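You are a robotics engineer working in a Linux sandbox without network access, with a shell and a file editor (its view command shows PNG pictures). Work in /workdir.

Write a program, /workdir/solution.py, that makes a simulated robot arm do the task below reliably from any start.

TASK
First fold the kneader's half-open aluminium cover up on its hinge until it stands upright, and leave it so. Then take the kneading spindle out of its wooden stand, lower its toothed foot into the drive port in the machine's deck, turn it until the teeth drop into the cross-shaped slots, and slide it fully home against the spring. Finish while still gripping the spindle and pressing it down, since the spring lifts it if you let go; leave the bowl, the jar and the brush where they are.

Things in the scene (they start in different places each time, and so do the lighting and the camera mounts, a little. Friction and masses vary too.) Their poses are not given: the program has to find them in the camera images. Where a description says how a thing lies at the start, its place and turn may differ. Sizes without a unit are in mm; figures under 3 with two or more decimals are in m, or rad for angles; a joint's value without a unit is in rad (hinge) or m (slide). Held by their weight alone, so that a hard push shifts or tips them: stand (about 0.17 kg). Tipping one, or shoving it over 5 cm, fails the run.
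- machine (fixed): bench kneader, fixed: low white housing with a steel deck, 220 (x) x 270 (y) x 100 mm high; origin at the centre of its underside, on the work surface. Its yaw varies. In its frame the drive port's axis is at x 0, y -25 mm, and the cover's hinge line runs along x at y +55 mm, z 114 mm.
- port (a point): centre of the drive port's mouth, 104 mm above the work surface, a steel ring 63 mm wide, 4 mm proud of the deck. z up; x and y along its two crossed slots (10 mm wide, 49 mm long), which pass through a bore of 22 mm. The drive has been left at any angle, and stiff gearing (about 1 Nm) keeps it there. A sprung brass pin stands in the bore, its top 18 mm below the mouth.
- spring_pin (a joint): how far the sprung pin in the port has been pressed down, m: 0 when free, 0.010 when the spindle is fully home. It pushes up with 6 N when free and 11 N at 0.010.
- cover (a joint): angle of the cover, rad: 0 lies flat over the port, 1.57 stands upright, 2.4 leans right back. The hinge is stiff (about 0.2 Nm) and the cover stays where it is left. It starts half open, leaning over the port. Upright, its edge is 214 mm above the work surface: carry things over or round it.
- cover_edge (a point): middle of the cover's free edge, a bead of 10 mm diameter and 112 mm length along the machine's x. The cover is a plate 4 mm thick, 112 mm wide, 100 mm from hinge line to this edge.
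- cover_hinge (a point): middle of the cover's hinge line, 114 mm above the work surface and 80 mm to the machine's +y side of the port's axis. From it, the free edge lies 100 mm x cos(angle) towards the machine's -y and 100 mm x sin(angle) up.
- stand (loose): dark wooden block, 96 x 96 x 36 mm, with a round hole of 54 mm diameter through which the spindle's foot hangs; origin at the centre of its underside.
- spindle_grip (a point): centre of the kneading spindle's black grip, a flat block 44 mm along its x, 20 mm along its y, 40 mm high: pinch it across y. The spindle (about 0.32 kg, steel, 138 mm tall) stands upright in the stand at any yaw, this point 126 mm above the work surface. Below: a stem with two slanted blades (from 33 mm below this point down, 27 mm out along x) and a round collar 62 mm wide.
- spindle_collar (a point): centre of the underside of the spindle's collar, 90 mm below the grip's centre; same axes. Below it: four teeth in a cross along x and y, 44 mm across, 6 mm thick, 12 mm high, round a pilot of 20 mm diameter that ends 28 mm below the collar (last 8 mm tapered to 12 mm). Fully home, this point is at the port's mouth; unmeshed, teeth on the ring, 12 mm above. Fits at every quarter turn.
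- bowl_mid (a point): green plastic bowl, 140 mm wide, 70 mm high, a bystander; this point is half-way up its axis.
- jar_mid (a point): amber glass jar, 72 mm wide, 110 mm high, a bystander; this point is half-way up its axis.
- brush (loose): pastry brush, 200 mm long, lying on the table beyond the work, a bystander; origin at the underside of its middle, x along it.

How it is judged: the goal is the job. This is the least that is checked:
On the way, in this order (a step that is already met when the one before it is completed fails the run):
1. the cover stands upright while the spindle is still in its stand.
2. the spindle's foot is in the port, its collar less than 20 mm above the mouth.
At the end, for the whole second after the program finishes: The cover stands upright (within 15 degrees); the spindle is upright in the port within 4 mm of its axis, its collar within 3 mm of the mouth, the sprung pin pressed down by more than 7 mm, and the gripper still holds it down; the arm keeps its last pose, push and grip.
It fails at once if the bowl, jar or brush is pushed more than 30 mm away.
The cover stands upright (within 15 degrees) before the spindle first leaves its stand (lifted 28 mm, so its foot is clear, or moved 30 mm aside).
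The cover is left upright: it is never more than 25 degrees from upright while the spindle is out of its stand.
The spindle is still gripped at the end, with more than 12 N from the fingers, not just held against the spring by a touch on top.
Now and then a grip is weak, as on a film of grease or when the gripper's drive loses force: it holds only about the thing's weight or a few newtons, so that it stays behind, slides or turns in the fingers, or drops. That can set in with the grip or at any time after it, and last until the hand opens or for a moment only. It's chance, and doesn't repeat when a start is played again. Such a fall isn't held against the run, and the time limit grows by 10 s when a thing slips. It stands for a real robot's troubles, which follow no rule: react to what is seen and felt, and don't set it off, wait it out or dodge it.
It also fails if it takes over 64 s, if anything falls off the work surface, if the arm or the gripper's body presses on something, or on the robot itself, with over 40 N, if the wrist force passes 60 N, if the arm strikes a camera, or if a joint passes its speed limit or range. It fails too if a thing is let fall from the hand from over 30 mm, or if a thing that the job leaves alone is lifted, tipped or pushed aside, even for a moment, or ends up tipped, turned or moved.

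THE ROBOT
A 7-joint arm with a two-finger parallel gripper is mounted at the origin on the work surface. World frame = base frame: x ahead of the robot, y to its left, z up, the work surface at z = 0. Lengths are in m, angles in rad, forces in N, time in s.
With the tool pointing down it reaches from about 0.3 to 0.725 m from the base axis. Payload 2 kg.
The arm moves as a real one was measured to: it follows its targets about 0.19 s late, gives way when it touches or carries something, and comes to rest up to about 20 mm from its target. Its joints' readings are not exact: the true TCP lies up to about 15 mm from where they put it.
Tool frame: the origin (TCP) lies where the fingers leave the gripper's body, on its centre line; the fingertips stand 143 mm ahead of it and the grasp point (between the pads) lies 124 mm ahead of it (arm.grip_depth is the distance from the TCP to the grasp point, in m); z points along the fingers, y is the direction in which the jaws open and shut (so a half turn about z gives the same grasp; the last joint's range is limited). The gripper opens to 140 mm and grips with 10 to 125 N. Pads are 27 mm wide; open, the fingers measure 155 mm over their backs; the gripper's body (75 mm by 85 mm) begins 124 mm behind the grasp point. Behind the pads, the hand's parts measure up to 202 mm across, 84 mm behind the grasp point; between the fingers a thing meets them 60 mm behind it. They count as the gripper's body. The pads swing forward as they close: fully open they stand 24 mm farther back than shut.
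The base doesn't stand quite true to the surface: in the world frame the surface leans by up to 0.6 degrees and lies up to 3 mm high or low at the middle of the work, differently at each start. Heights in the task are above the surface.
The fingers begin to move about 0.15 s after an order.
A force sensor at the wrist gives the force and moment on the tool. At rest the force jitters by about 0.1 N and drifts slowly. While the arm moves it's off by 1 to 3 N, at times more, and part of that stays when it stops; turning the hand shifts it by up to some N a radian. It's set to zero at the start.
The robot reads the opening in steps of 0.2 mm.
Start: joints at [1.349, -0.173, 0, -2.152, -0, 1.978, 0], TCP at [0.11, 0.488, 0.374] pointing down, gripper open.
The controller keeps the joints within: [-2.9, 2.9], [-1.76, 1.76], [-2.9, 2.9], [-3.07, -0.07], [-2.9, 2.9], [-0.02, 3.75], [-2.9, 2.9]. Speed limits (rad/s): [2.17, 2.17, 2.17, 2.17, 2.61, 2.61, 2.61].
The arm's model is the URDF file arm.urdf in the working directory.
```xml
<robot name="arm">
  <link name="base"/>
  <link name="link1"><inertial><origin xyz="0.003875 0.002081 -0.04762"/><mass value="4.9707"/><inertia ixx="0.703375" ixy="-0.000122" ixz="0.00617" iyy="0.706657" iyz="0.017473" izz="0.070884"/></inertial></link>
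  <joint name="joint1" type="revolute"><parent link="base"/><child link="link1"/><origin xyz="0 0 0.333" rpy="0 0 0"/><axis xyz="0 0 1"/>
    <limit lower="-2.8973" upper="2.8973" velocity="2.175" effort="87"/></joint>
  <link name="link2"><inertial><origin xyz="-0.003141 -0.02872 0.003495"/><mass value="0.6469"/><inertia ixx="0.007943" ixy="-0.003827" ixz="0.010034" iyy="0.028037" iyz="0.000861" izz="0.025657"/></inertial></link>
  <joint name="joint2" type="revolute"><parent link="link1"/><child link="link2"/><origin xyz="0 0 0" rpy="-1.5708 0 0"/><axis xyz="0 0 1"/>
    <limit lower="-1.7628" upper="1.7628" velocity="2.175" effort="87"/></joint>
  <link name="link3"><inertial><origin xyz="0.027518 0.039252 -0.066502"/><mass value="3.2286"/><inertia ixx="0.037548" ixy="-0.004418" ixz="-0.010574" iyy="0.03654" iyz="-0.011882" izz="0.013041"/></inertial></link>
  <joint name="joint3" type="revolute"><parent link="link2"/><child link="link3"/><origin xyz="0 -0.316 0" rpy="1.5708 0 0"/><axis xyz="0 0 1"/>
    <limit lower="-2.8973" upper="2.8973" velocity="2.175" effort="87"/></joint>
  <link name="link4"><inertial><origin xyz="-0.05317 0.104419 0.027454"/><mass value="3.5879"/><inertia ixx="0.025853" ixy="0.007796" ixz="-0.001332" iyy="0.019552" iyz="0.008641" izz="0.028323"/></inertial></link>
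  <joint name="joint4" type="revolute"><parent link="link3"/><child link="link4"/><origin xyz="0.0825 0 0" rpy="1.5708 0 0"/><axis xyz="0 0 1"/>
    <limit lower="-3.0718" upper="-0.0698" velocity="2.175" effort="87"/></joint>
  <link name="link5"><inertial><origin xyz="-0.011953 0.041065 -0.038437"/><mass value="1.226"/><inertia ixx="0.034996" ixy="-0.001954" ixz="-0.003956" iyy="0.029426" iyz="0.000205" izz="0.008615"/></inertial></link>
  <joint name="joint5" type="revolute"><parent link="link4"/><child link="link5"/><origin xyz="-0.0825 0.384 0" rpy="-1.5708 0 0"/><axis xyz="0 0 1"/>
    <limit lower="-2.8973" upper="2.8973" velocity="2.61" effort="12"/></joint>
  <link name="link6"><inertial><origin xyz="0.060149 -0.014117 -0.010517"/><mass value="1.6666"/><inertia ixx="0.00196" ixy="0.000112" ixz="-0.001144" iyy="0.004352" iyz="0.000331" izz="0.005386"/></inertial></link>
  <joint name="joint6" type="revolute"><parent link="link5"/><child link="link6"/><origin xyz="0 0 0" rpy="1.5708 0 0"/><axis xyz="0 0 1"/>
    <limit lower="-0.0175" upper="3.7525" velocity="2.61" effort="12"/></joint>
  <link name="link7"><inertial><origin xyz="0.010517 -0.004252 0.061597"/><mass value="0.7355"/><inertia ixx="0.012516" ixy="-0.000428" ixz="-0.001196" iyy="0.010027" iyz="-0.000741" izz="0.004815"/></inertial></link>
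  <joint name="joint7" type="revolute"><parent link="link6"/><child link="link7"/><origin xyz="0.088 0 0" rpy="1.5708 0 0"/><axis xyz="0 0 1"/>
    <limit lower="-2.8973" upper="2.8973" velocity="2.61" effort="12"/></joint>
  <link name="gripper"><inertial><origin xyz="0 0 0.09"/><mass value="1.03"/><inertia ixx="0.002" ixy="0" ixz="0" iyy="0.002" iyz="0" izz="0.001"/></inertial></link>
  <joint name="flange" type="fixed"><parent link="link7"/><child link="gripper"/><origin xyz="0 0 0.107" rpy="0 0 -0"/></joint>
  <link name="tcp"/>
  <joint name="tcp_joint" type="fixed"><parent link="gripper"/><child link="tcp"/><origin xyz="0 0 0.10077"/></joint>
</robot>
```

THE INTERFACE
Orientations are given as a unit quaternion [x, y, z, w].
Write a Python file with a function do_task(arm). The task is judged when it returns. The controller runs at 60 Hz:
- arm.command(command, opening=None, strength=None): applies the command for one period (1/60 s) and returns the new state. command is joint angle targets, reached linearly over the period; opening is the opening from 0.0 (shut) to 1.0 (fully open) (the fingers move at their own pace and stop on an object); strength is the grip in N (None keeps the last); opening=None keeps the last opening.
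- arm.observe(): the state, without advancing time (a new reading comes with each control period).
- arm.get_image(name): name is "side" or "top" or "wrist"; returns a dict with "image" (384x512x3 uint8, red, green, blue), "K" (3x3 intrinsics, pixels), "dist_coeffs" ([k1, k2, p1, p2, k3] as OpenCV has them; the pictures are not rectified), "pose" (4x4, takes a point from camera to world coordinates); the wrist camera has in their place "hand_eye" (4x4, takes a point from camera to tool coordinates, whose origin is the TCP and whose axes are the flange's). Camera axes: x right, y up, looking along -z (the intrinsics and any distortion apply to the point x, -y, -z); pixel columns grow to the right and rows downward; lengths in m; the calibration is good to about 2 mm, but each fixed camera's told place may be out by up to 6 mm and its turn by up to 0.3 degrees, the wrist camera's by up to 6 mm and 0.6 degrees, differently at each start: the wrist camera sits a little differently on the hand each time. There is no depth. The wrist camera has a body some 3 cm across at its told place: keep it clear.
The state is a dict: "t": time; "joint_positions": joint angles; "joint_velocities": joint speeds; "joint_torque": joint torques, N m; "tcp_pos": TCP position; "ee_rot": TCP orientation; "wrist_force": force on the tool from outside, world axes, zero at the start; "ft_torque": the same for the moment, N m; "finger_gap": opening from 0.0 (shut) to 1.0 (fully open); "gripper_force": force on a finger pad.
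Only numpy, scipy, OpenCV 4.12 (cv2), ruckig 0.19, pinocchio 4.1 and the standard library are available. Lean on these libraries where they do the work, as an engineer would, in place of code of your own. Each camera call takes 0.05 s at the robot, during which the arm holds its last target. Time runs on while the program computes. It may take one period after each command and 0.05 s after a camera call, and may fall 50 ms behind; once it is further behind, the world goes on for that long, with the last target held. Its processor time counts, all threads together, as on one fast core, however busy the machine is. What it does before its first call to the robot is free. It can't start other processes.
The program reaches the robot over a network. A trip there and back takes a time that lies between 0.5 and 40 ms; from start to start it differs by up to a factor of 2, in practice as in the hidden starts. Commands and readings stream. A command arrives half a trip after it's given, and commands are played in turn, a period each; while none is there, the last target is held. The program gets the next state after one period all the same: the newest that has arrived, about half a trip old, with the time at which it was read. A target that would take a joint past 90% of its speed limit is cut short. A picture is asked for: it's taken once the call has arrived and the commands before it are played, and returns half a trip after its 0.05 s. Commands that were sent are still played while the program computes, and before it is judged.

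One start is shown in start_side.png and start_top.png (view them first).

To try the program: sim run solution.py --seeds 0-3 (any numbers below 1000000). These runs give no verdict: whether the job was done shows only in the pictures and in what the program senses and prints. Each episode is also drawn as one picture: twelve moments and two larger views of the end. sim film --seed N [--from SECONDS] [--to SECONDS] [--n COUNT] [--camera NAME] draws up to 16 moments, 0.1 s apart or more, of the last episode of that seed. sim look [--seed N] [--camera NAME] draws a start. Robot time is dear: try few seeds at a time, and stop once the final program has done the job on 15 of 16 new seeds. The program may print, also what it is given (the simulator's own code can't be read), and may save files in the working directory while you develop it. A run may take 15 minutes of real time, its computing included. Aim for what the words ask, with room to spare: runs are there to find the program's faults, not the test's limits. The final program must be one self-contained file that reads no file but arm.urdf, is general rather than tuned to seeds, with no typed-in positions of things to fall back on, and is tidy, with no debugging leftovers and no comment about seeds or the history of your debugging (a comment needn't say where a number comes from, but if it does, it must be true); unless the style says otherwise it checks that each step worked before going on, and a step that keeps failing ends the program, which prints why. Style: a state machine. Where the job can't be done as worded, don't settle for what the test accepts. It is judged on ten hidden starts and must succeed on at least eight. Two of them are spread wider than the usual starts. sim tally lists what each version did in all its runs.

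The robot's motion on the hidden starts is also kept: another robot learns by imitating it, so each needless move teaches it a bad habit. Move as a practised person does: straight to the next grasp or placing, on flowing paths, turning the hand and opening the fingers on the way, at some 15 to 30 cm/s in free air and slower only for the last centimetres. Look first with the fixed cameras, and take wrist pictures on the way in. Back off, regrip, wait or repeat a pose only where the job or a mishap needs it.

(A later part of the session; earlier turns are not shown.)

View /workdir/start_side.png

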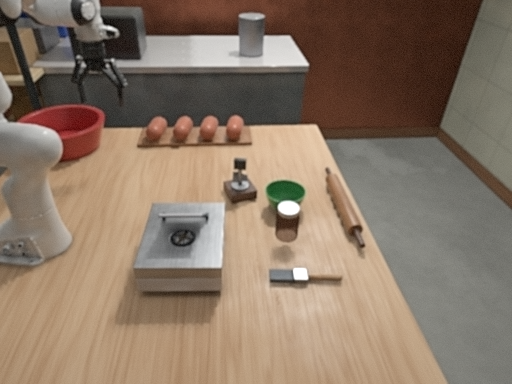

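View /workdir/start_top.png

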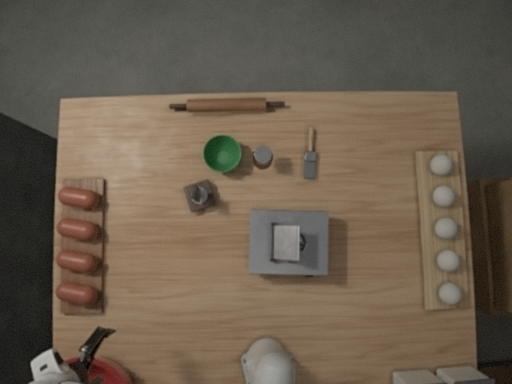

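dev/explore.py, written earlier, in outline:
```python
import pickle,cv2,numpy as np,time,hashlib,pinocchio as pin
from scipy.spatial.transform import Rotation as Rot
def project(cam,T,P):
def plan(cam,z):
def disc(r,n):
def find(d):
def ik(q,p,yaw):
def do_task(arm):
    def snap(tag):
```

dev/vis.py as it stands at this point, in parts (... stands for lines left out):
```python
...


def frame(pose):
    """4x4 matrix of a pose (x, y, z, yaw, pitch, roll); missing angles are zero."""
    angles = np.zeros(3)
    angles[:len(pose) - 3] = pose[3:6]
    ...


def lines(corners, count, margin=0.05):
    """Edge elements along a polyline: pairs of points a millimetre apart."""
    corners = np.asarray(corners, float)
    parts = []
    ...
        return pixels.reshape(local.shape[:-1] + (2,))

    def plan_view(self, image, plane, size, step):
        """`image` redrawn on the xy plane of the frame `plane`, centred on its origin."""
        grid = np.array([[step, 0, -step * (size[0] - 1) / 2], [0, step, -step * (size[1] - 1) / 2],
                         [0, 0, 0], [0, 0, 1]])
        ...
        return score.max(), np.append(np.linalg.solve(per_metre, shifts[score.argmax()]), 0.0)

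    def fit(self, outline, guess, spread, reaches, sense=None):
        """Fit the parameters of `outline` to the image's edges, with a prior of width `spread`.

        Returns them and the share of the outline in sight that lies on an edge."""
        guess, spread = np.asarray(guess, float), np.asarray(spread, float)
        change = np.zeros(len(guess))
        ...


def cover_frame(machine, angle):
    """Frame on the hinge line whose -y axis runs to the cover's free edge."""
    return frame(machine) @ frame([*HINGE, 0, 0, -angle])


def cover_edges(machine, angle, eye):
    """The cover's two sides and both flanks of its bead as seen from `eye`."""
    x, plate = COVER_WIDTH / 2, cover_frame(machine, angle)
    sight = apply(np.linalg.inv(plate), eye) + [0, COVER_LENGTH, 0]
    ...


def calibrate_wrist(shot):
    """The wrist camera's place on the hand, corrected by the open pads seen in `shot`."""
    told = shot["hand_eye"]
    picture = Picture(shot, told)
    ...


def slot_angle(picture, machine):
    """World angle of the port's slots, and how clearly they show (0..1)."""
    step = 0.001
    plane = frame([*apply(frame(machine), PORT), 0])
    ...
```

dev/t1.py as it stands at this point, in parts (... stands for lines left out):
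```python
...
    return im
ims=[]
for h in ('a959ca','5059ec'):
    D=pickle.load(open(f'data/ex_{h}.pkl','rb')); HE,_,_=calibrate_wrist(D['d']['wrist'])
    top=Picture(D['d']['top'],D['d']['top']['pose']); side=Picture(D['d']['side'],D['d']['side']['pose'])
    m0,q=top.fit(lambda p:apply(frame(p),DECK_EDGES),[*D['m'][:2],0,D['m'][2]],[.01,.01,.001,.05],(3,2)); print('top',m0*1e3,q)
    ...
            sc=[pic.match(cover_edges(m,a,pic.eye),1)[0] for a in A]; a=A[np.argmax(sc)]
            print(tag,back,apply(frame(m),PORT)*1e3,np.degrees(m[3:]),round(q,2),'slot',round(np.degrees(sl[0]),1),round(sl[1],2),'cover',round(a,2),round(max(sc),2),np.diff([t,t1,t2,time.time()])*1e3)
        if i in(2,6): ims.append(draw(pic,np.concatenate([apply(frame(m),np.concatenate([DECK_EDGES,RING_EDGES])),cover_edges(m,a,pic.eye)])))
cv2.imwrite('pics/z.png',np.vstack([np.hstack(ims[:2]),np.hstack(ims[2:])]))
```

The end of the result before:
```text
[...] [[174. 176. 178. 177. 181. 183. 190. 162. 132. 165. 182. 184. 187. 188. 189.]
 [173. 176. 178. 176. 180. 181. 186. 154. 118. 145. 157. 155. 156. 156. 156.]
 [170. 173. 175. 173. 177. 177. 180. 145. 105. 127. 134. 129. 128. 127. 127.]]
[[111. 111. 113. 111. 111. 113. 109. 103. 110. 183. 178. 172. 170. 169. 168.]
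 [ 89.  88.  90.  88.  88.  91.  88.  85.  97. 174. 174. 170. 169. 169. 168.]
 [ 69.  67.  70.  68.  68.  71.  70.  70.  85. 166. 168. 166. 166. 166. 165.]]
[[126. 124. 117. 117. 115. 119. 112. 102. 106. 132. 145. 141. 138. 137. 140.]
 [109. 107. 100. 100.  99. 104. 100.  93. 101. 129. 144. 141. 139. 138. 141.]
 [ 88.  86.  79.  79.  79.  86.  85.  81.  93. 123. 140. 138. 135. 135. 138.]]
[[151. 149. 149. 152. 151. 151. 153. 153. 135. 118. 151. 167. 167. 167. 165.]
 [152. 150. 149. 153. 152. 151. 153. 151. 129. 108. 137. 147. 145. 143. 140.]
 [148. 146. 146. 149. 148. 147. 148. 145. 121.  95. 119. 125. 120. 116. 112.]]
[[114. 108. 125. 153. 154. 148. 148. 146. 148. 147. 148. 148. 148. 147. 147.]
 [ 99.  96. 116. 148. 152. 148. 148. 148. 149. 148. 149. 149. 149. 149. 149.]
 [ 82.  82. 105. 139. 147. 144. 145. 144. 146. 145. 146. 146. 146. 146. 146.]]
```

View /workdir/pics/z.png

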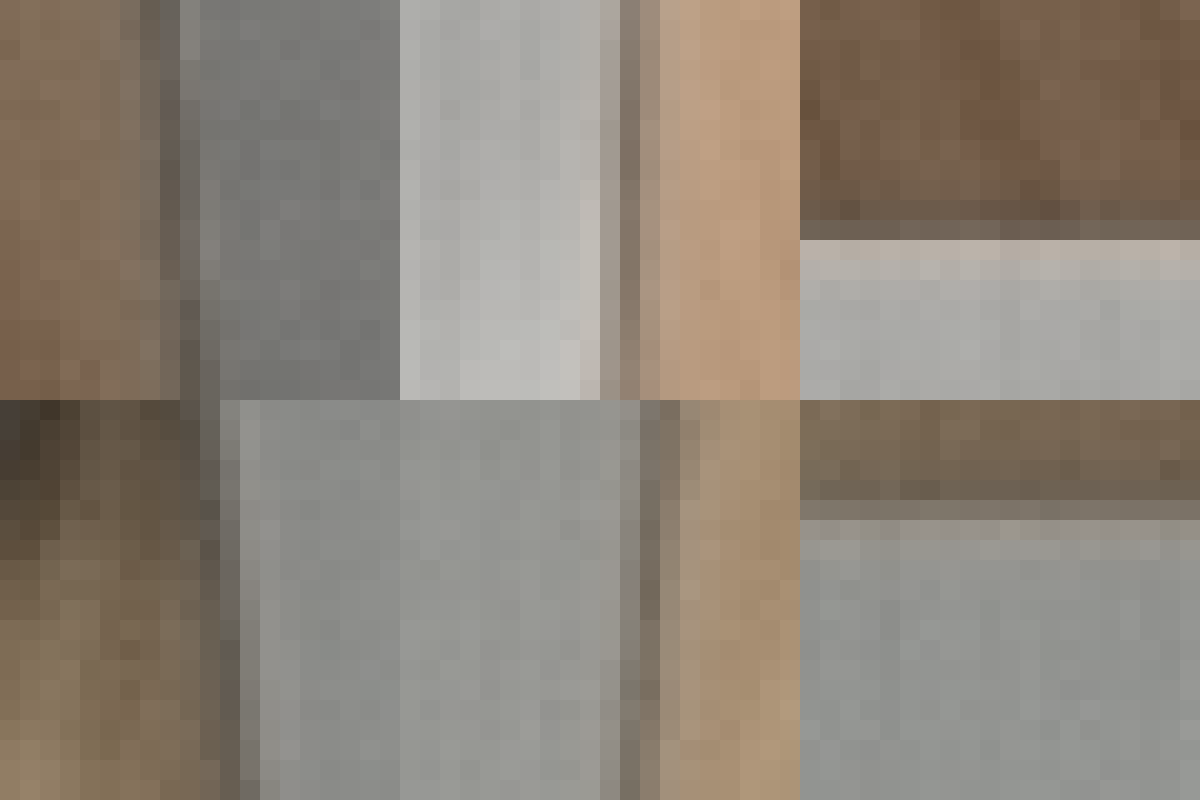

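```bash
cd /workdir; cat > dev/vis.py <<'E'
import cv2
import numpy as np
import pinocchio as pin

cv2.setNumThreads(1)
UP = np.array([0.0, 0.0, 1.0])
DECK_SIZE, DECK_HEIGHT = (0.220, 0.270), 0.100
PORT = np.array([0.0, -0.025, 0.104])
HINGE = np.array([0.0, 0.055, 0.114])
COVER_LENGTH, COVER_WIDTH, BEAD_RADIUS = 0.100, 0.112, 0.005
STAND_SIZE, STAND_HEIGHT = 0.096, 0.036
GRIP_SIZE = np.array([0.044, 0.020, 0.040])
COLLAR_DROP, COLLAR_RADIUS, COLLAR_THICKNESS, PILOT_LENGTH = 0.090, 0.031, 0.005, 0.028
TIP_SHUT, TIP_OPEN, PAD_WIDTH, PAD_THICKNESS, MAX_GAP = 0.143, 0.119, 0.027, 0.0065, 0.140
BEZEL_RADIUS = 0.0347

def wrap(angle, period=2 * np.pi):
    return (angle + period / 2) % period - period / 2


def frame(pose):
    """4x4 matrix of a pose (x, y, z, yaw, pitch, roll); missing angles are zero."""
    angles = np.zeros(3)
    angles[:len(pose) - 3] = pose[3:6]
    matrix = np.eye(4)
    matrix[:3, :3] = pin.rpy.rpyToMatrix(*angles[::-1])
    matrix[:3, 3] = pose[:3]
    return matrix


def apply(matrix, points):
    return np.asarray(points) @ matrix[:3, :3].T + matrix[:3, 3]


def box(xs, ys, zs):
    return np.array([(x, y, z) for x in xs for y in ys for z in zs])


def lines(corners, count, margin=0.05):
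    """Edge elements along a polyline: pairs of points a millimetre apart."""
    corners = np.asarray(corners, float)
    parts = []
    for a, b, n in zip(corners, corners[1:], np.broadcast_to(count, len(corners) - 1)):
        points = a + np.linspace(margin, 1 - margin, n)[:, None] * (b - a)
        parts.append(np.stack([points, points + 0.001 * (b - a) / np.linalg.norm(b - a)], 1))
    return np.concatenate(parts)


def rectangle(width, length, z, count, margin=0.05):
    x, y = width / 2, length / 2
    return lines([(x, y, z), (-x, y, z), (-x, -y, z), (x, -y, z), (x, y, z)], count, margin)


def circle(radius, z, count):
    angle = np.linspace(0, 2 * np.pi, count, endpoint=False)[:, None] + [0, 0.03]
    return np.stack([radius * np.cos(angle), radius * np.sin(angle), np.full_like(angle, z)], -1)


ANY, WARMER, BRIGHTER = None, (0.0, 1.0), (1.0, 0.0)


class Picture:
    """An image with its camera model, and the means to match and fit outlines to its edges."""

    def __init__(self, shot, pose):
        self.rgb, self.K, self.dist = shot["image"], shot["K"], shot["dist_coeffs"]
        self.eye = pose[:3, 3]
        self.to_camera = np.diag([1.0, -1.0, -1.0, 1.0]) @ np.linalg.inv(pose)
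        rgb = cv2.GaussianBlur(self.rgb.astype(np.float32), (0, 0), 0.7)
        self.tones = cv2.transform(rgb, np.array([[1 / 3, 1 / 3, 1 / 3], [0.012, 0, -0.012]]))
        self.tones[..., 0] = np.log(self.tones[..., 0] + 20)  # brightness and warmth
        self.clear = np.zeros(self.rgb.shape[:2], np.uint8)
        self.clear[3:-3, 3:-3] = 1

    def project(self, points):
        local = apply(self.to_camera, points)
        pixels = cv2.projectPoints(local.reshape(-1, 3), np.zeros(3), np.zeros(3), self.K, self.dist)[0]
        return pixels.reshape(local.shape[:-1] + (2,))

    def hide(self, corners):
        """Ignore what lies behind the convex body with these corners."""
        cv2.fillConvexPoly(self.clear, cv2.convexHull(np.int32(self.project(corners).round())), 0)

    def plan_view(self, image, plane, size, step):
        """`image` redrawn on the xy plane of the frame `plane`, centred on its origin."""
        grid = np.array([[step, 0, -step * (size[0] - 1) / 2], [0, step, -step * (size[1] - 1) / 2],
                         [0, 0, 0], [0, 0, 1]])
        homography = (self.to_camera @ plane @ grid)[:3]
        maps = cv2.initUndistortRectifyMap(self.K, self.dist, np.linalg.inv(homography), np.eye(3),
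                                           size, cv2.CV_32FC1)
        return cv2.remap(image, *maps, cv2.INTER_LINEAR, borderMode=cv2.BORDER_REPLICATE)

    def edges(self, elements):
        """Pixels of edge elements, and their normals (outward for an anticlockwise outline)."""
        ends = self.project(elements)
        along = ends[:, 1] - ends[:, 0]
        return ends[:, 0], along[:, ::-1] * [-1, 1] / (np.linalg.norm(along, axis=1, keepdims=True) + 1e-9)

    def contrast(self, pixels, normal, sense):
        """Change of tone across pixels (n, m, 2) along their normals (n, 2), and which are in sight.

        `sense` weighs the outward rise of brightness and warmth; None takes any change."""
        pixels, half = pixels.astype(np.float32), 0.8 * normal[:, None].astype(np.float32)
        outer, inner = (cv2.remap(self.tones, p, None, cv2.INTER_LINEAR) for p in (pixels + half, pixels - half))
        bright, warm = cv2.split(outer - inner)
        seen = cv2.remap(self.clear, pixels, None, cv2.INTER_NEAREST)
        change = np.hypot(bright, warm) if sense is None else np.maximum(sense[0] * bright + sense[1] * warm, 0)
        return change * seen, seen

    def match(self, parts, reach, step=1.0):
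        """Best score (0..1) of an outline shifted by up to `reach` pixels, and that shift in the world.

        An outline is a list of parts (edge elements, sense)."""
        span = np.arange(-reach, reach + 0.01, step)
        shifts = np.stack(np.meshgrid(span, span), -1).reshape(-1, 2)
        score, count = 0.0, 0
        for elements, sense in parts:
            pixels, normal = self.edges(elements)
            contrast, _ = self.contrast(pixels[:, None] + shifts, normal, sense)
            score, count = score + np.sum(contrast / (contrast + 0.12), axis=0), count + len(pixels)
        probe = self.project(parts[0][0][:, 0].mean(0) + 0.001 * np.eye(3) * [1, 1, 0])
        per_metre = (probe[:2] - probe[2]).T / 0.001
        return score.max() / count, np.append(np.linalg.solve(per_metre, shifts[score.argmax()]), 0.0)

    def fit(self, outline, guess, spread, reaches):
        """Fit the parameters of `outline` to the image's edges, with a prior of width `spread`.

        Returns them and the share of the outline in sight that lies on an edge."""
        guess, spread = np.asarray(guess, float), np.asarray(spread, float)
        change = np.zeros(len(guess))
        for reach in reaches:
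            span, found = np.arange(-reach, reach + 0.01, 0.2), []
            for elements, sense in outline(guess + spread * change):
                pixels, normal = self.edges(elements)
                contrast, seen = self.contrast(pixels[:, None] + span[:, None] * normal[:, None], normal, sense)
                best = np.argmax(contrast * (1 - 0.4 * (span / reach) ** 2), axis=1)
                found.append((pixels, normal, span[best], contrast[np.arange(len(best)), best], seen.all(1)))
            *columns, seen = map(np.concatenate, zip(*found))
            if seen.sum() < 12:
                return guess, 0.0
            pixels, normal, offset, strength = (column[seen] for column in columns)
            nudged = np.array([np.concatenate([part[0] for part in outline(guess + spread * (change + nudge))])[seen, 0]
                               for nudge in 0.01 * np.eye(len(guess))])
            jacobian = np.sum((self.project(nudged) - pixels) * normal, -1).T / 0.01
            wanted = offset + jacobian @ change
            for scale in np.geomspace(1.5 * reach, 0.5 * reach, 5):
                miss = jacobian @ change - wanted
                weighted = jacobian.T * 3 * strength / (strength + 0.08) / (1 + (miss / scale) ** 2) ** 2
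                change = np.linalg.solve(weighted @ jacobian + np.eye(len(guess)), weighted @ wanted)
        return guess + spread * change, np.mean((np.abs(miss) < 1.0) & (strength > 0.04))


def placed(pose, *parts):
    matrix = frame(pose)
    return [(apply(matrix, elements), sense) for elements, sense in parts]


DECK = rectangle(*DECK_SIZE, DECK_HEIGHT, 24, 0.03), WARMER
BEZEL = circle(BEZEL_RADIUS, -0.002, 48) + PORT, BRIGHTER
STAND = rectangle(STAND_SIZE, STAND_SIZE, STAND_HEIGHT, 12, 0.08), (0.8, 0.6)
COLLAR = circle(COLLAR_RADIUS, COLLAR_THICKNESS - COLLAR_DROP, 40), ANY
GRIP_TOP = rectangle(*GRIP_SIZE[:2], GRIP_SIZE[2] / 2, (12, 6, 12, 6), 0.12), ANY
PAD = lines([(-PAD_WIDTH / 2, PAD_THICKNESS, -0.035), (-PAD_WIDTH / 2, PAD_THICKNESS, 0), (-PAD_WIDTH / 2, 0, 0),
             (PAD_WIDTH / 2, 0, 0), (PAD_WIDTH / 2, 0, -0.025)], (10, 8, 12, 10), 0.15) + [0, MAX_GAP / 2, TIP_OPEN]
PADS = np.concatenate([PAD, PAD * [1, -1, 1]]), ANY


def cover_frame(machine, angle):
    """Frame on the hinge line whose -y axis runs to the cover's free edge."""
    return frame(machine) @ frame([*HINGE, 0, 0, -angle])


def cover_outline(machine, angle, eye):
    """The cover's two sides and both flanks of its bead as seen from `eye`."""
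    x, plate = COVER_WIDTH / 2, cover_frame(machine, angle)
    sight = (eye - plate[:3, 3]) @ plate[:3, :3] + [0, COVER_LENGTH, 0]
    flank = BEAD_RADIUS * np.array([0, sight[2], -sight[1]]) / np.hypot(*sight[1:])
    return [(apply(plate, np.concatenate([BEAD + flank, BEAD - flank, COVER_SIDE, COVER_SIDE * [-1, 1, 1]])), ANY)]
BEAD = lines([(-.056, -COVER_LENGTH, 0), (.056, -COVER_LENGTH, 0)], 14, 0.04)
COVER_SIDE = lines([(.056, -0.02, 0), (.056, -COVER_LENGTH, 0)], 10)


def calibrate_wrist(shot):
    """The wrist camera's place on the hand, corrected by the open pads seen in `shot`."""
    told = shot["hand_eye"]
    picture = Picture(shot, told)
    _, shift = picture.match([PADS], 15)
    error, quality = picture.fit(lambda p: placed(p, PADS), [*shift, 0], [0.004, 0.004, 0.004, 0.004], (4, 2, 2))
    return np.linalg.inv(frame(error)) @ told, quality, error


def hide_hand(picture, tool, gap):
    tip, y = TIP_SHUT - (TIP_SHUT - TIP_OPEN) * (gap / MAX_GAP) ** 2, gap / 2
    for side in (1, -1):
        picture.hide(apply(tool, box((-0.016, 0.016), side * np.array([y - 0.002, y + 0.010]), (tip - 0.07, tip + 0.002))))
        picture.hide(apply(tool, np.concatenate([
            box((-0.021, 0.021), side * np.array([y - 0.002, y + 0.040]), [tip - 0.062]),
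            box((-0.021, 0.021), side * np.array([0.004, 0.075]), [0.0])])))


def hide_cover(picture, machine, angle):
    picture.hide(apply(cover_frame(machine, angle), box((-0.061, 0.061), (0.008, -0.109), (-0.008, 0.008))))


def fit_machine(picture, guess, cover, reach):
    guess = np.array(guess, float)
    guess[:3] += picture.match(placed(guess, DECK), reach, 2)[1]
    hide_cover(picture, guess, cover)
    spread = [0.01, 0.01, 0.01, 0.03, 0.015, 0.015]
    guess, _ = picture.fit(lambda p: placed(p, DECK), guess, spread, (8, 4))
    return picture.fit(lambda p: placed(p, DECK, BEZEL), guess, spread, (3, 2))


def slot_angle(picture, machine):
    """World angle of the port's slots, and how clearly they show (0..1)."""
    plane = frame([*apply(frame(machine), PORT), 0])
    tone = picture.plan_view(picture.tones[..., 0], plane, (51, 51), 0.001)
    x, y = (np.indices(tone.shape)[::-1] - 25) * 0.001
    band = (np.hypot(x, y) > 0.012) & (np.hypot(x, y) < 0.0215)
    seen = band & (picture.plan_view(picture.clear, plane, (51, 51), 0.001) > 0)
    if seen.sum() < 0.4 * band.sum():
        return 0.0, 0.0
    angles = np.radians(np.arange(0, 90, 1.0))[:, None]
    x, y, tone = x[seen], y[seen], tone[seen] - tone[seen].mean()
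    off_slot = np.minimum(np.abs(x * np.cos(angles) + y * np.sin(angles)), np.abs(y * np.cos(angles) - x * np.sin(angles)))
    pattern = np.clip((off_slot - 0.005) / 0.001, -1, 1)
    pattern -= pattern.mean(1, keepdims=True)
    score = pattern @ tone / (np.linalg.norm(pattern, axis=1) * np.linalg.norm(tone))
    return angles[score.argmax(), 0], score.max()
E
cat > dev/t1.py <<'E'
import sys,pickle,time; sys.path.insert(0,'dev')
from vis import *
import explore
from scipy.interpolate import CubicHermiteSpline
np.set_printoptions(precision=2,suppress=True,linewidth=170)
model=pin.buildModelFromUrdf('arm.urdf'); data=model.createData(); F=model.getFrameId('tcp')
def fk(q): pin.framesForwardKinematics(model,data,q); return data.oMf[F].homogeneous.copy()
def draw(pic,parts,k=2):
    im=cv2.resize(pic.rgb[...,::-1]+np.uint8(pic.clear[...,None]==0)*np.uint8([50,0,0]),None,fx=k,fy=k,interpolation=cv2.INTER_CUBIC)
    for els,_ in parts:
      for p in pic.edges(els)[0]: cv2.circle(im,tuple(np.int32(((p+.5)*k-.5)*16)),20,(0,255,0),-1,cv2.LINE_AA,4)
    return im
ims=[];im2=[]
for h in ('a959ca','5059ec'):
    D=pickle.load(open(f'data/ex_{h}.pkl','rb')); HE,_,_=calibrate_wrist(D['d']['wrist'])
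    top=Picture(D['d']['top'],D['d']['top']['pose']); side=Picture(D['d']['side'],D['d']['side']['pose'])
    m0,q=top.fit(lambda p:placed(p,DECK),[*D['m'][:2],0,D['m'][2]],[.01,.01,.001,.05],(3,2)); print('top',m0*1e3,q)
    A=np.arange(.3,1.9,.04); sc=np.array([[p.match(cover_outline(m0,a,p.eye),r)[0] for a in A] for p,r in((top,1),(side,3))]); print(A[sc.argmax(1)],A[sc.sum(0).argmax()]); ang=A[sc.sum(0).argmax()]
    s0_=[*D['st'][:2],0]
    Y=np.radians(np.arange(0,90,6)); r=[top.match(placed([*s0_,y],STAND),2) for y in Y]; i=np.argmax([x[0] for x in r]); st0=np.array([*(s0_+r[i][1]),Y[i]]); print('stand',st0*1e3)
    for i,(tag,c,s0,s1,n) in enumerate(D['pics']):
        sp=CubicHermiteSpline([s0['t'],s1['t']],[s0['joint_positions'],s1['joint_positions']],[s0['joint_velocities'],s1['joint_velocities']])
        for back in ((.05,.066) if 'mv' in tag else (0,)):
            T=fk(sp(s1['t']-back)); t=time.time()
            pic=Picture(c,T@HE); hide_hand(pic,T,s1['finger_gap']*.14)
            if i<7:
                cl=pic.clear.copy()
                m,q=fit_machine(pic,[*m0,0,0],ang,34); t1=time.time()
                sl=slot_angle(pic,m);t2=time.time()
                md,_=pic.fit(lambda p:placed(p,DECK),m,[.01,.01,.01,.03,.015,.015],(2,2))
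                pic.clear,cl=cl,pic.clear
                sc=[pic.match(cover_outline(m,a,pic.eye),1)[0] for a in A]; a=A[np.argmax(sc)]; pic.clear=cl
                print(tag,back,apply(frame(m),PORT)*1e3,(apply(frame(md),PORT)-apply(frame(m),PORT))*1e3,np.degrees(m[3:]),round(q,2),'slot',round(np.degrees(sl[0]),1),round(sl[1],2),'cover',round(a,2),round(max(sc),2),np.diff([t,t1,t2,time.time()])*1e3)
            elif i>7:
                g=st0.copy(); g[:3]+=pic.match(placed(g,STAND,(circle(.031,.041,30),WARMER)),36,2)[1]
                st,q=pic.fit(lambda p:placed([*p],STAND),g,[.01,.01,.01,.1],(6,3,2))
                p0=st[:3]+[0,0,.126]
                Y=np.radians(np.arange(0,180,6)); r=[pic.match(placed([*p0,y],GRIP_TOP),4) for y in Y]; k=np.argmax([x[0] for x in r])
                def out(p): return placed(p,(circle(p[7],p[8]-.09,40),WARMER),(GRIP_TOP[0]*[1+p[6]/.022,1+p[6]/.01,1],ANY))
                spn,q2=pic.fit(out,[*(p0+r[k][1]),Y[k],0,0,0,.031,.005],[.005,.005,.001,.1,.02,.02,.001,.002,.001],(4,2,2))
                print(tag,back,'stand',st*1e3,round(q,2),'spindle',spn[:3]*1e3,np.degrees(spn[3:6]),spn[6:]*1e3,round(q2,2),round(r[k][0],2),round(time.time()-t,3))
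        if i in(2,6): ims.append(draw(pic,placed(m,DECK,BEZEL)+cover_outline(m,a,pic.eye)))
        if i>8:
            u,v=pic.project(p0).astype(int); im2.append(draw(pic,placed(st,STAND)+out(spn),3)[3*(v-70):3*(v+40),3*(u-55):3*(u+55)])
cv2.imwrite('pics/z.png',np.vstack([np.hstack(ims[:2]),np.hstack(ims[2:])]))
cv2.imwrite('pics/z2.png',np.vstack([np.hstack(im2[:6]),np.hstack(im2[6:])]))
E
OMP_NUM_THREADS=1 python dev/t1.py
```

View /workdir/pics/z.png

View /workdir/pics/z2.png

```text
top [ 522.11  240.59    1.24 -342.75] 1.0
[1.34 0.98] 0.8999999999999997
stand [ 590.   -180.      0.    209.44]
overmv 0.05 [540.57 223.38 106.74] [ 0.01 -0.06  0.21] [-18.49  -0.61   0.72] 1.0 slot 0.0 0.0 cover 0.34 0.03 [31.42  1.63 32.22]
overmv 0.066 [534.78 226.35 107.28] [ 0.02 -0.14  0.18] [-18.49  -0.49   0.55] 1.0 slot 0.0 0.0 cover 0.3 0.03 [25.29  0.57 32.69]
overmv 0.05 [527.84 212.4  121.92] [-0.09  0.1   0.86] [-18.39  -2.02   1.24] 0.93 slot 33.0 0.4 cover 0.86 0.45 [27.23  3.37 32.73]
overmv 0.066 [523.14 214.8  121.22] [-0.08  0.16  1.11] [-18.28  -2.04   1.29] 0.93 slot 33.0 0.36 cover 0.9 0.45 [23.31  3.09 33.54]
overmv 0.05 [525.37 209.6  121.59] [ 0.01 -0.28  0.17] [-18.49  -2.17   0.5 ] 0.95 slot 32.0 0.59 cover 1.3 0.45 [24.46  3.13 40.75]
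overmv 0.066 [522.97 210.72 121.43] [ 0.11 -0.2   0.04] [-18.52  -2.16   0.5 ] 0.96 slot 32.0 0.59 cover 1.3 0.45 [29.82  1.98 40.86]
over 0 [524.32 208.18 121.17] [0.11 0.25 0.06] [-18.55  -1.38   0.27] 0.98 slot 31.0 0.65 cover 0.82 0.51 [27.18  2.11 43.33]
frontmv 0.05 [523.16 206.35 120.38] [ 0.32 -0.28  0.23] [-18.5   -1.73   0.47] 0.98 slot 30.0 0.9 cover 0.82 0.53 [24.09  1.64 36.89]
frontmv 0.066 [524.03 208.76 121.33] [ 0.3  -0.07  0.57] [-18.54  -1.79   0.47] 0.98 slot 30.0 0.9 cover 0.82 0.53 [30.58  1.84 38.61]
front 0 [519.95 208.31 120.01] [ 0.08 -0.03  0.14] [-18.26  -1.93   0.05] 0.98 slot 31.0 0.29 cover 0.3 0.18 [28.35  1.9  37.93]
back 0 [521.97 208.55 121.01] [ 0.16 -0.22  0.03] [-18.4   -1.86   0.07] 1.0 slot 31.0 0.74 cover 0.82 0.49 [29.64  2.77 40.75]
standmv 0.05 stand [ 597.69 -197.88   16.96  229.44] 1.0 spindle [ 594.86 -196.65  142.89] [74.31  0.24 -2.09] [-0.45 31.98  5.14] 0.92 0.63 0.064
standmv 0.066 stand [ 597.22 -193.51   15.95  229.9 ] 1.0 spindle [ 594.42 -192.3   141.89] [74.32  0.26 -2.07] [-0.41 32.01  5.14] 0.92 0.63 0.064
stand 0 stand [ 594.99 -196.89   14.23  229.42] 1.0 spindle [ 592.32 -195.85  140.23] [74.85  0.23 -1.56] [-0.43 31.66  5.05] 0.95 0.68 0.063
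lowmv 0.05 stand [ 594.54 -197.09   13.41  228.39] 1.0 spindle [ 591.92 -196.09  139.36] [74.9   0.24 -1.55] [-0.42 31.57  5.04] 0.93 0.68 0.048
lowmv 0.066 stand [ 594.83 -196.61   15.31  228.46] 1.0 spindle [ 592.1  -195.57  141.26] [74.99  0.31 -1.63] [-0.4  31.57  5.04] 0.93 0.67 0.049
low 0 stand [ 592.63 -196.06   17.19  233.18] 0.94 spindle [ 589.93 -194.62  142.85] [74.37  0.1  -1.55] [-0.58 31.16  5.1 ] 0.92 0.65 0.054
turnmv 0.05 stand [ 591.5  -194.38   15.88  228.98] 0.91 spindle [ 589.66 -192.69  141.66] [74.62  0.25 -1.73] [-0.52 31.41  5.11] 0.86 0.66 0.055
turnmv 0.066 stand [ 591.98 -194.13   15.67  259.02] 0.91 spindle [ 590.07 -192.56  141.45] [76.37  0.2  -1.77] [-0.54 31.47  5.12] 0.87 0.67 0.055
turn 0 stand [ 592.41 -190.89   18.02  222.32] 0.97 spindle [ 590.27 -188.92  143.95] [76.58  0.54 -2.1 ] [-0.06 31.57  5.24] 0.74 0.48 0.052
small 0 stand [ 592.58 -191.37   16.94  229.15] 0.92 spindle [ 591.36 -188.8   142.64] [74.44  1.01 -2.  ] [-0.52 31.96  5.2 ] 0.76 0.62 0.057
top [ 526.49 -118.57    0.36  315.03] 1.0
[1.66 0.62] 0.5799999999999998
stand [422.06 248.46   0.   104.72]
overmv 0.05 [ 563.15 -174.25  104.36] [0. 0. 0.] [18.05  0.    0.  ] 0.0 slot 0.0 0.0 cover 0.3 0.0 [20.77  0.65 32.08]
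overmv 0.066 [ 563.13 -174.73  104.36] [0. 0. 0.] [18.05  0.    0.  ] 0.0 slot 0.0 0.0 cover 0.3 0.0 [20.24  0.63 28.55]
overmv 0.05 [ 552.86 -151.17  112.71] [ 0.25  0.   -0.44] [19.39 -0.09 -0.22] 0.95 slot 0.0 0.0 cover 1.86 0.07 [23.53  0.62 33.66]
overmv 0.066 [ 547.58 -145.51  111.73] [-0.04 -0.02 -0.16] [19.13 -0.05 -0.2 ] 0.95 slot 0.0 0.0 cover 1.86 0.07 [28.16  0.71 31.17]
overmv 0.05 [ 550.5  -157.98  110.54] [-0.02  0.14 -0.16] [19.47 -0.01 -0.39] 0.97 slot 0.0 0.0 cover 0.66 0.46 [21.56  0.59 35.62]
overmv 0.066 [ 547.58 -154.99  110.67] [-0.01 -0.03 -0.3 ] [19.29  0.01 -0.67] 0.97 slot 0.0 0.0 cover 0.66 0.45 [27.99  0.95 38.7 ]
over 0 [ 546.47 -158.94  110.14] [0.15 0.39 0.02] [19.25 -0.7  -0.67] 0.99 slot 0.0 0.0 cover 0.66 0.45 [23.32  0.69 31.92]
frontmv 0.05 [ 545.95 -160.34  109.88] [0.14 0.13 0.06] [19.27 -0.25 -0.75] 1.0 slot 0.0 0.0 cover 0.7 0.46 [23.55  0.96 38.22]
frontmv 0.066 [ 546.02 -158.06  110.51] [ 0.01  0.23 -0.03] [19.23 -0.35 -0.86] 1.0 slot 0.0 0.0 cover 0.7 0.47 [26.62  0.89 36.46]
front 0 [ 541.75 -161.22  108.68] [0.08 0.11 0.08] [19.37 -0.97 -0.63] 0.99 slot 0.0 0.0 cover 0.66 0.38 [19.22  1.09 32.47]
back 0 [ 544.78 -159.54  109.89] [ 0.02 -0.07 -0.18] [19.4  -0.32 -1.09] 0.99 slot 0.0 0.0 cover 0.66 0.49 [22.3   0.82 37.28]
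standmv 0.05 stand [436.58 240.53   5.83 140.26] 0.69 spindle [436.09 240.1  131.96] [159.37   0.08  -0.29] [-1.25 31.54  5.03] 0.74 0.59 0.062
standmv 0.066 stand [438.33 234.38   8.72 144.41] 0.69 spindle [437.46 235.11 134.93] [159.1    0.07  -0.5 ] [-1.3  31.44  5.05] 0.76 0.58 0.064
stand 0 stand [439.14 240.58  11.24 148.42] 0.85 spindle [439.79 239.61 137.25] [159.51  -1.23  -0.91] [-0.54 31.03  5.04] 0.83 0.59 0.06
lowmv 0.05 stand [438.59 241.12   8.57 147.53] 0.77 spindle [436.94 240.84 134.44] [158.82   0.45  -0.85] [-0.43 31.23  5.03] 0.83 0.6 0.061
lowmv 0.066 stand [439.07 242.33   8.89 145.04] 0.79 spindle [437.38 241.71 134.79] [158.92   0.57  -0.84] [-0.4  31.28  5.03] 0.86 0.6 0.059
low 0 stand [435.94 242.99   5.75 147.08] 0.77 spindle [434.68 241.76 131.53] [159.37   0.6   -0.96] [-0.35 31.2   5.04] 0.72 0.63 0.053
turnmv 0.05 stand [435.95 241.77   7.43 150.26] 0.74 spindle [434.21 241.32 133.1 ] [159.27   0.72  -1.32] [-0.63 31.51  5.1 ] 0.71 0.55 0.05
turnmv 0.066 stand [436.13 242.53   7.4  179.35] 0.76 spindle [434.47 241.81 133.07] [160.89   0.71  -1.29] [-0.65 31.39  5.09] 0.71 0.56 0.046
turn 0 stand [435.34 241.44   8.55 152.26] 0.81 spindle [433.99 241.27 134.49] [159.19   0.76  -0.71] [-0.62 30.89  5.11] 0.86 0.45 0.051
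small 0 stand [435.48 240.48   9.62 152.04] 0.81 spindle [432.56 241.29 135.37] [159.15   1.66  -0.71] [-0.64 30.91  5.21] 0.86 0.64 0.049
```

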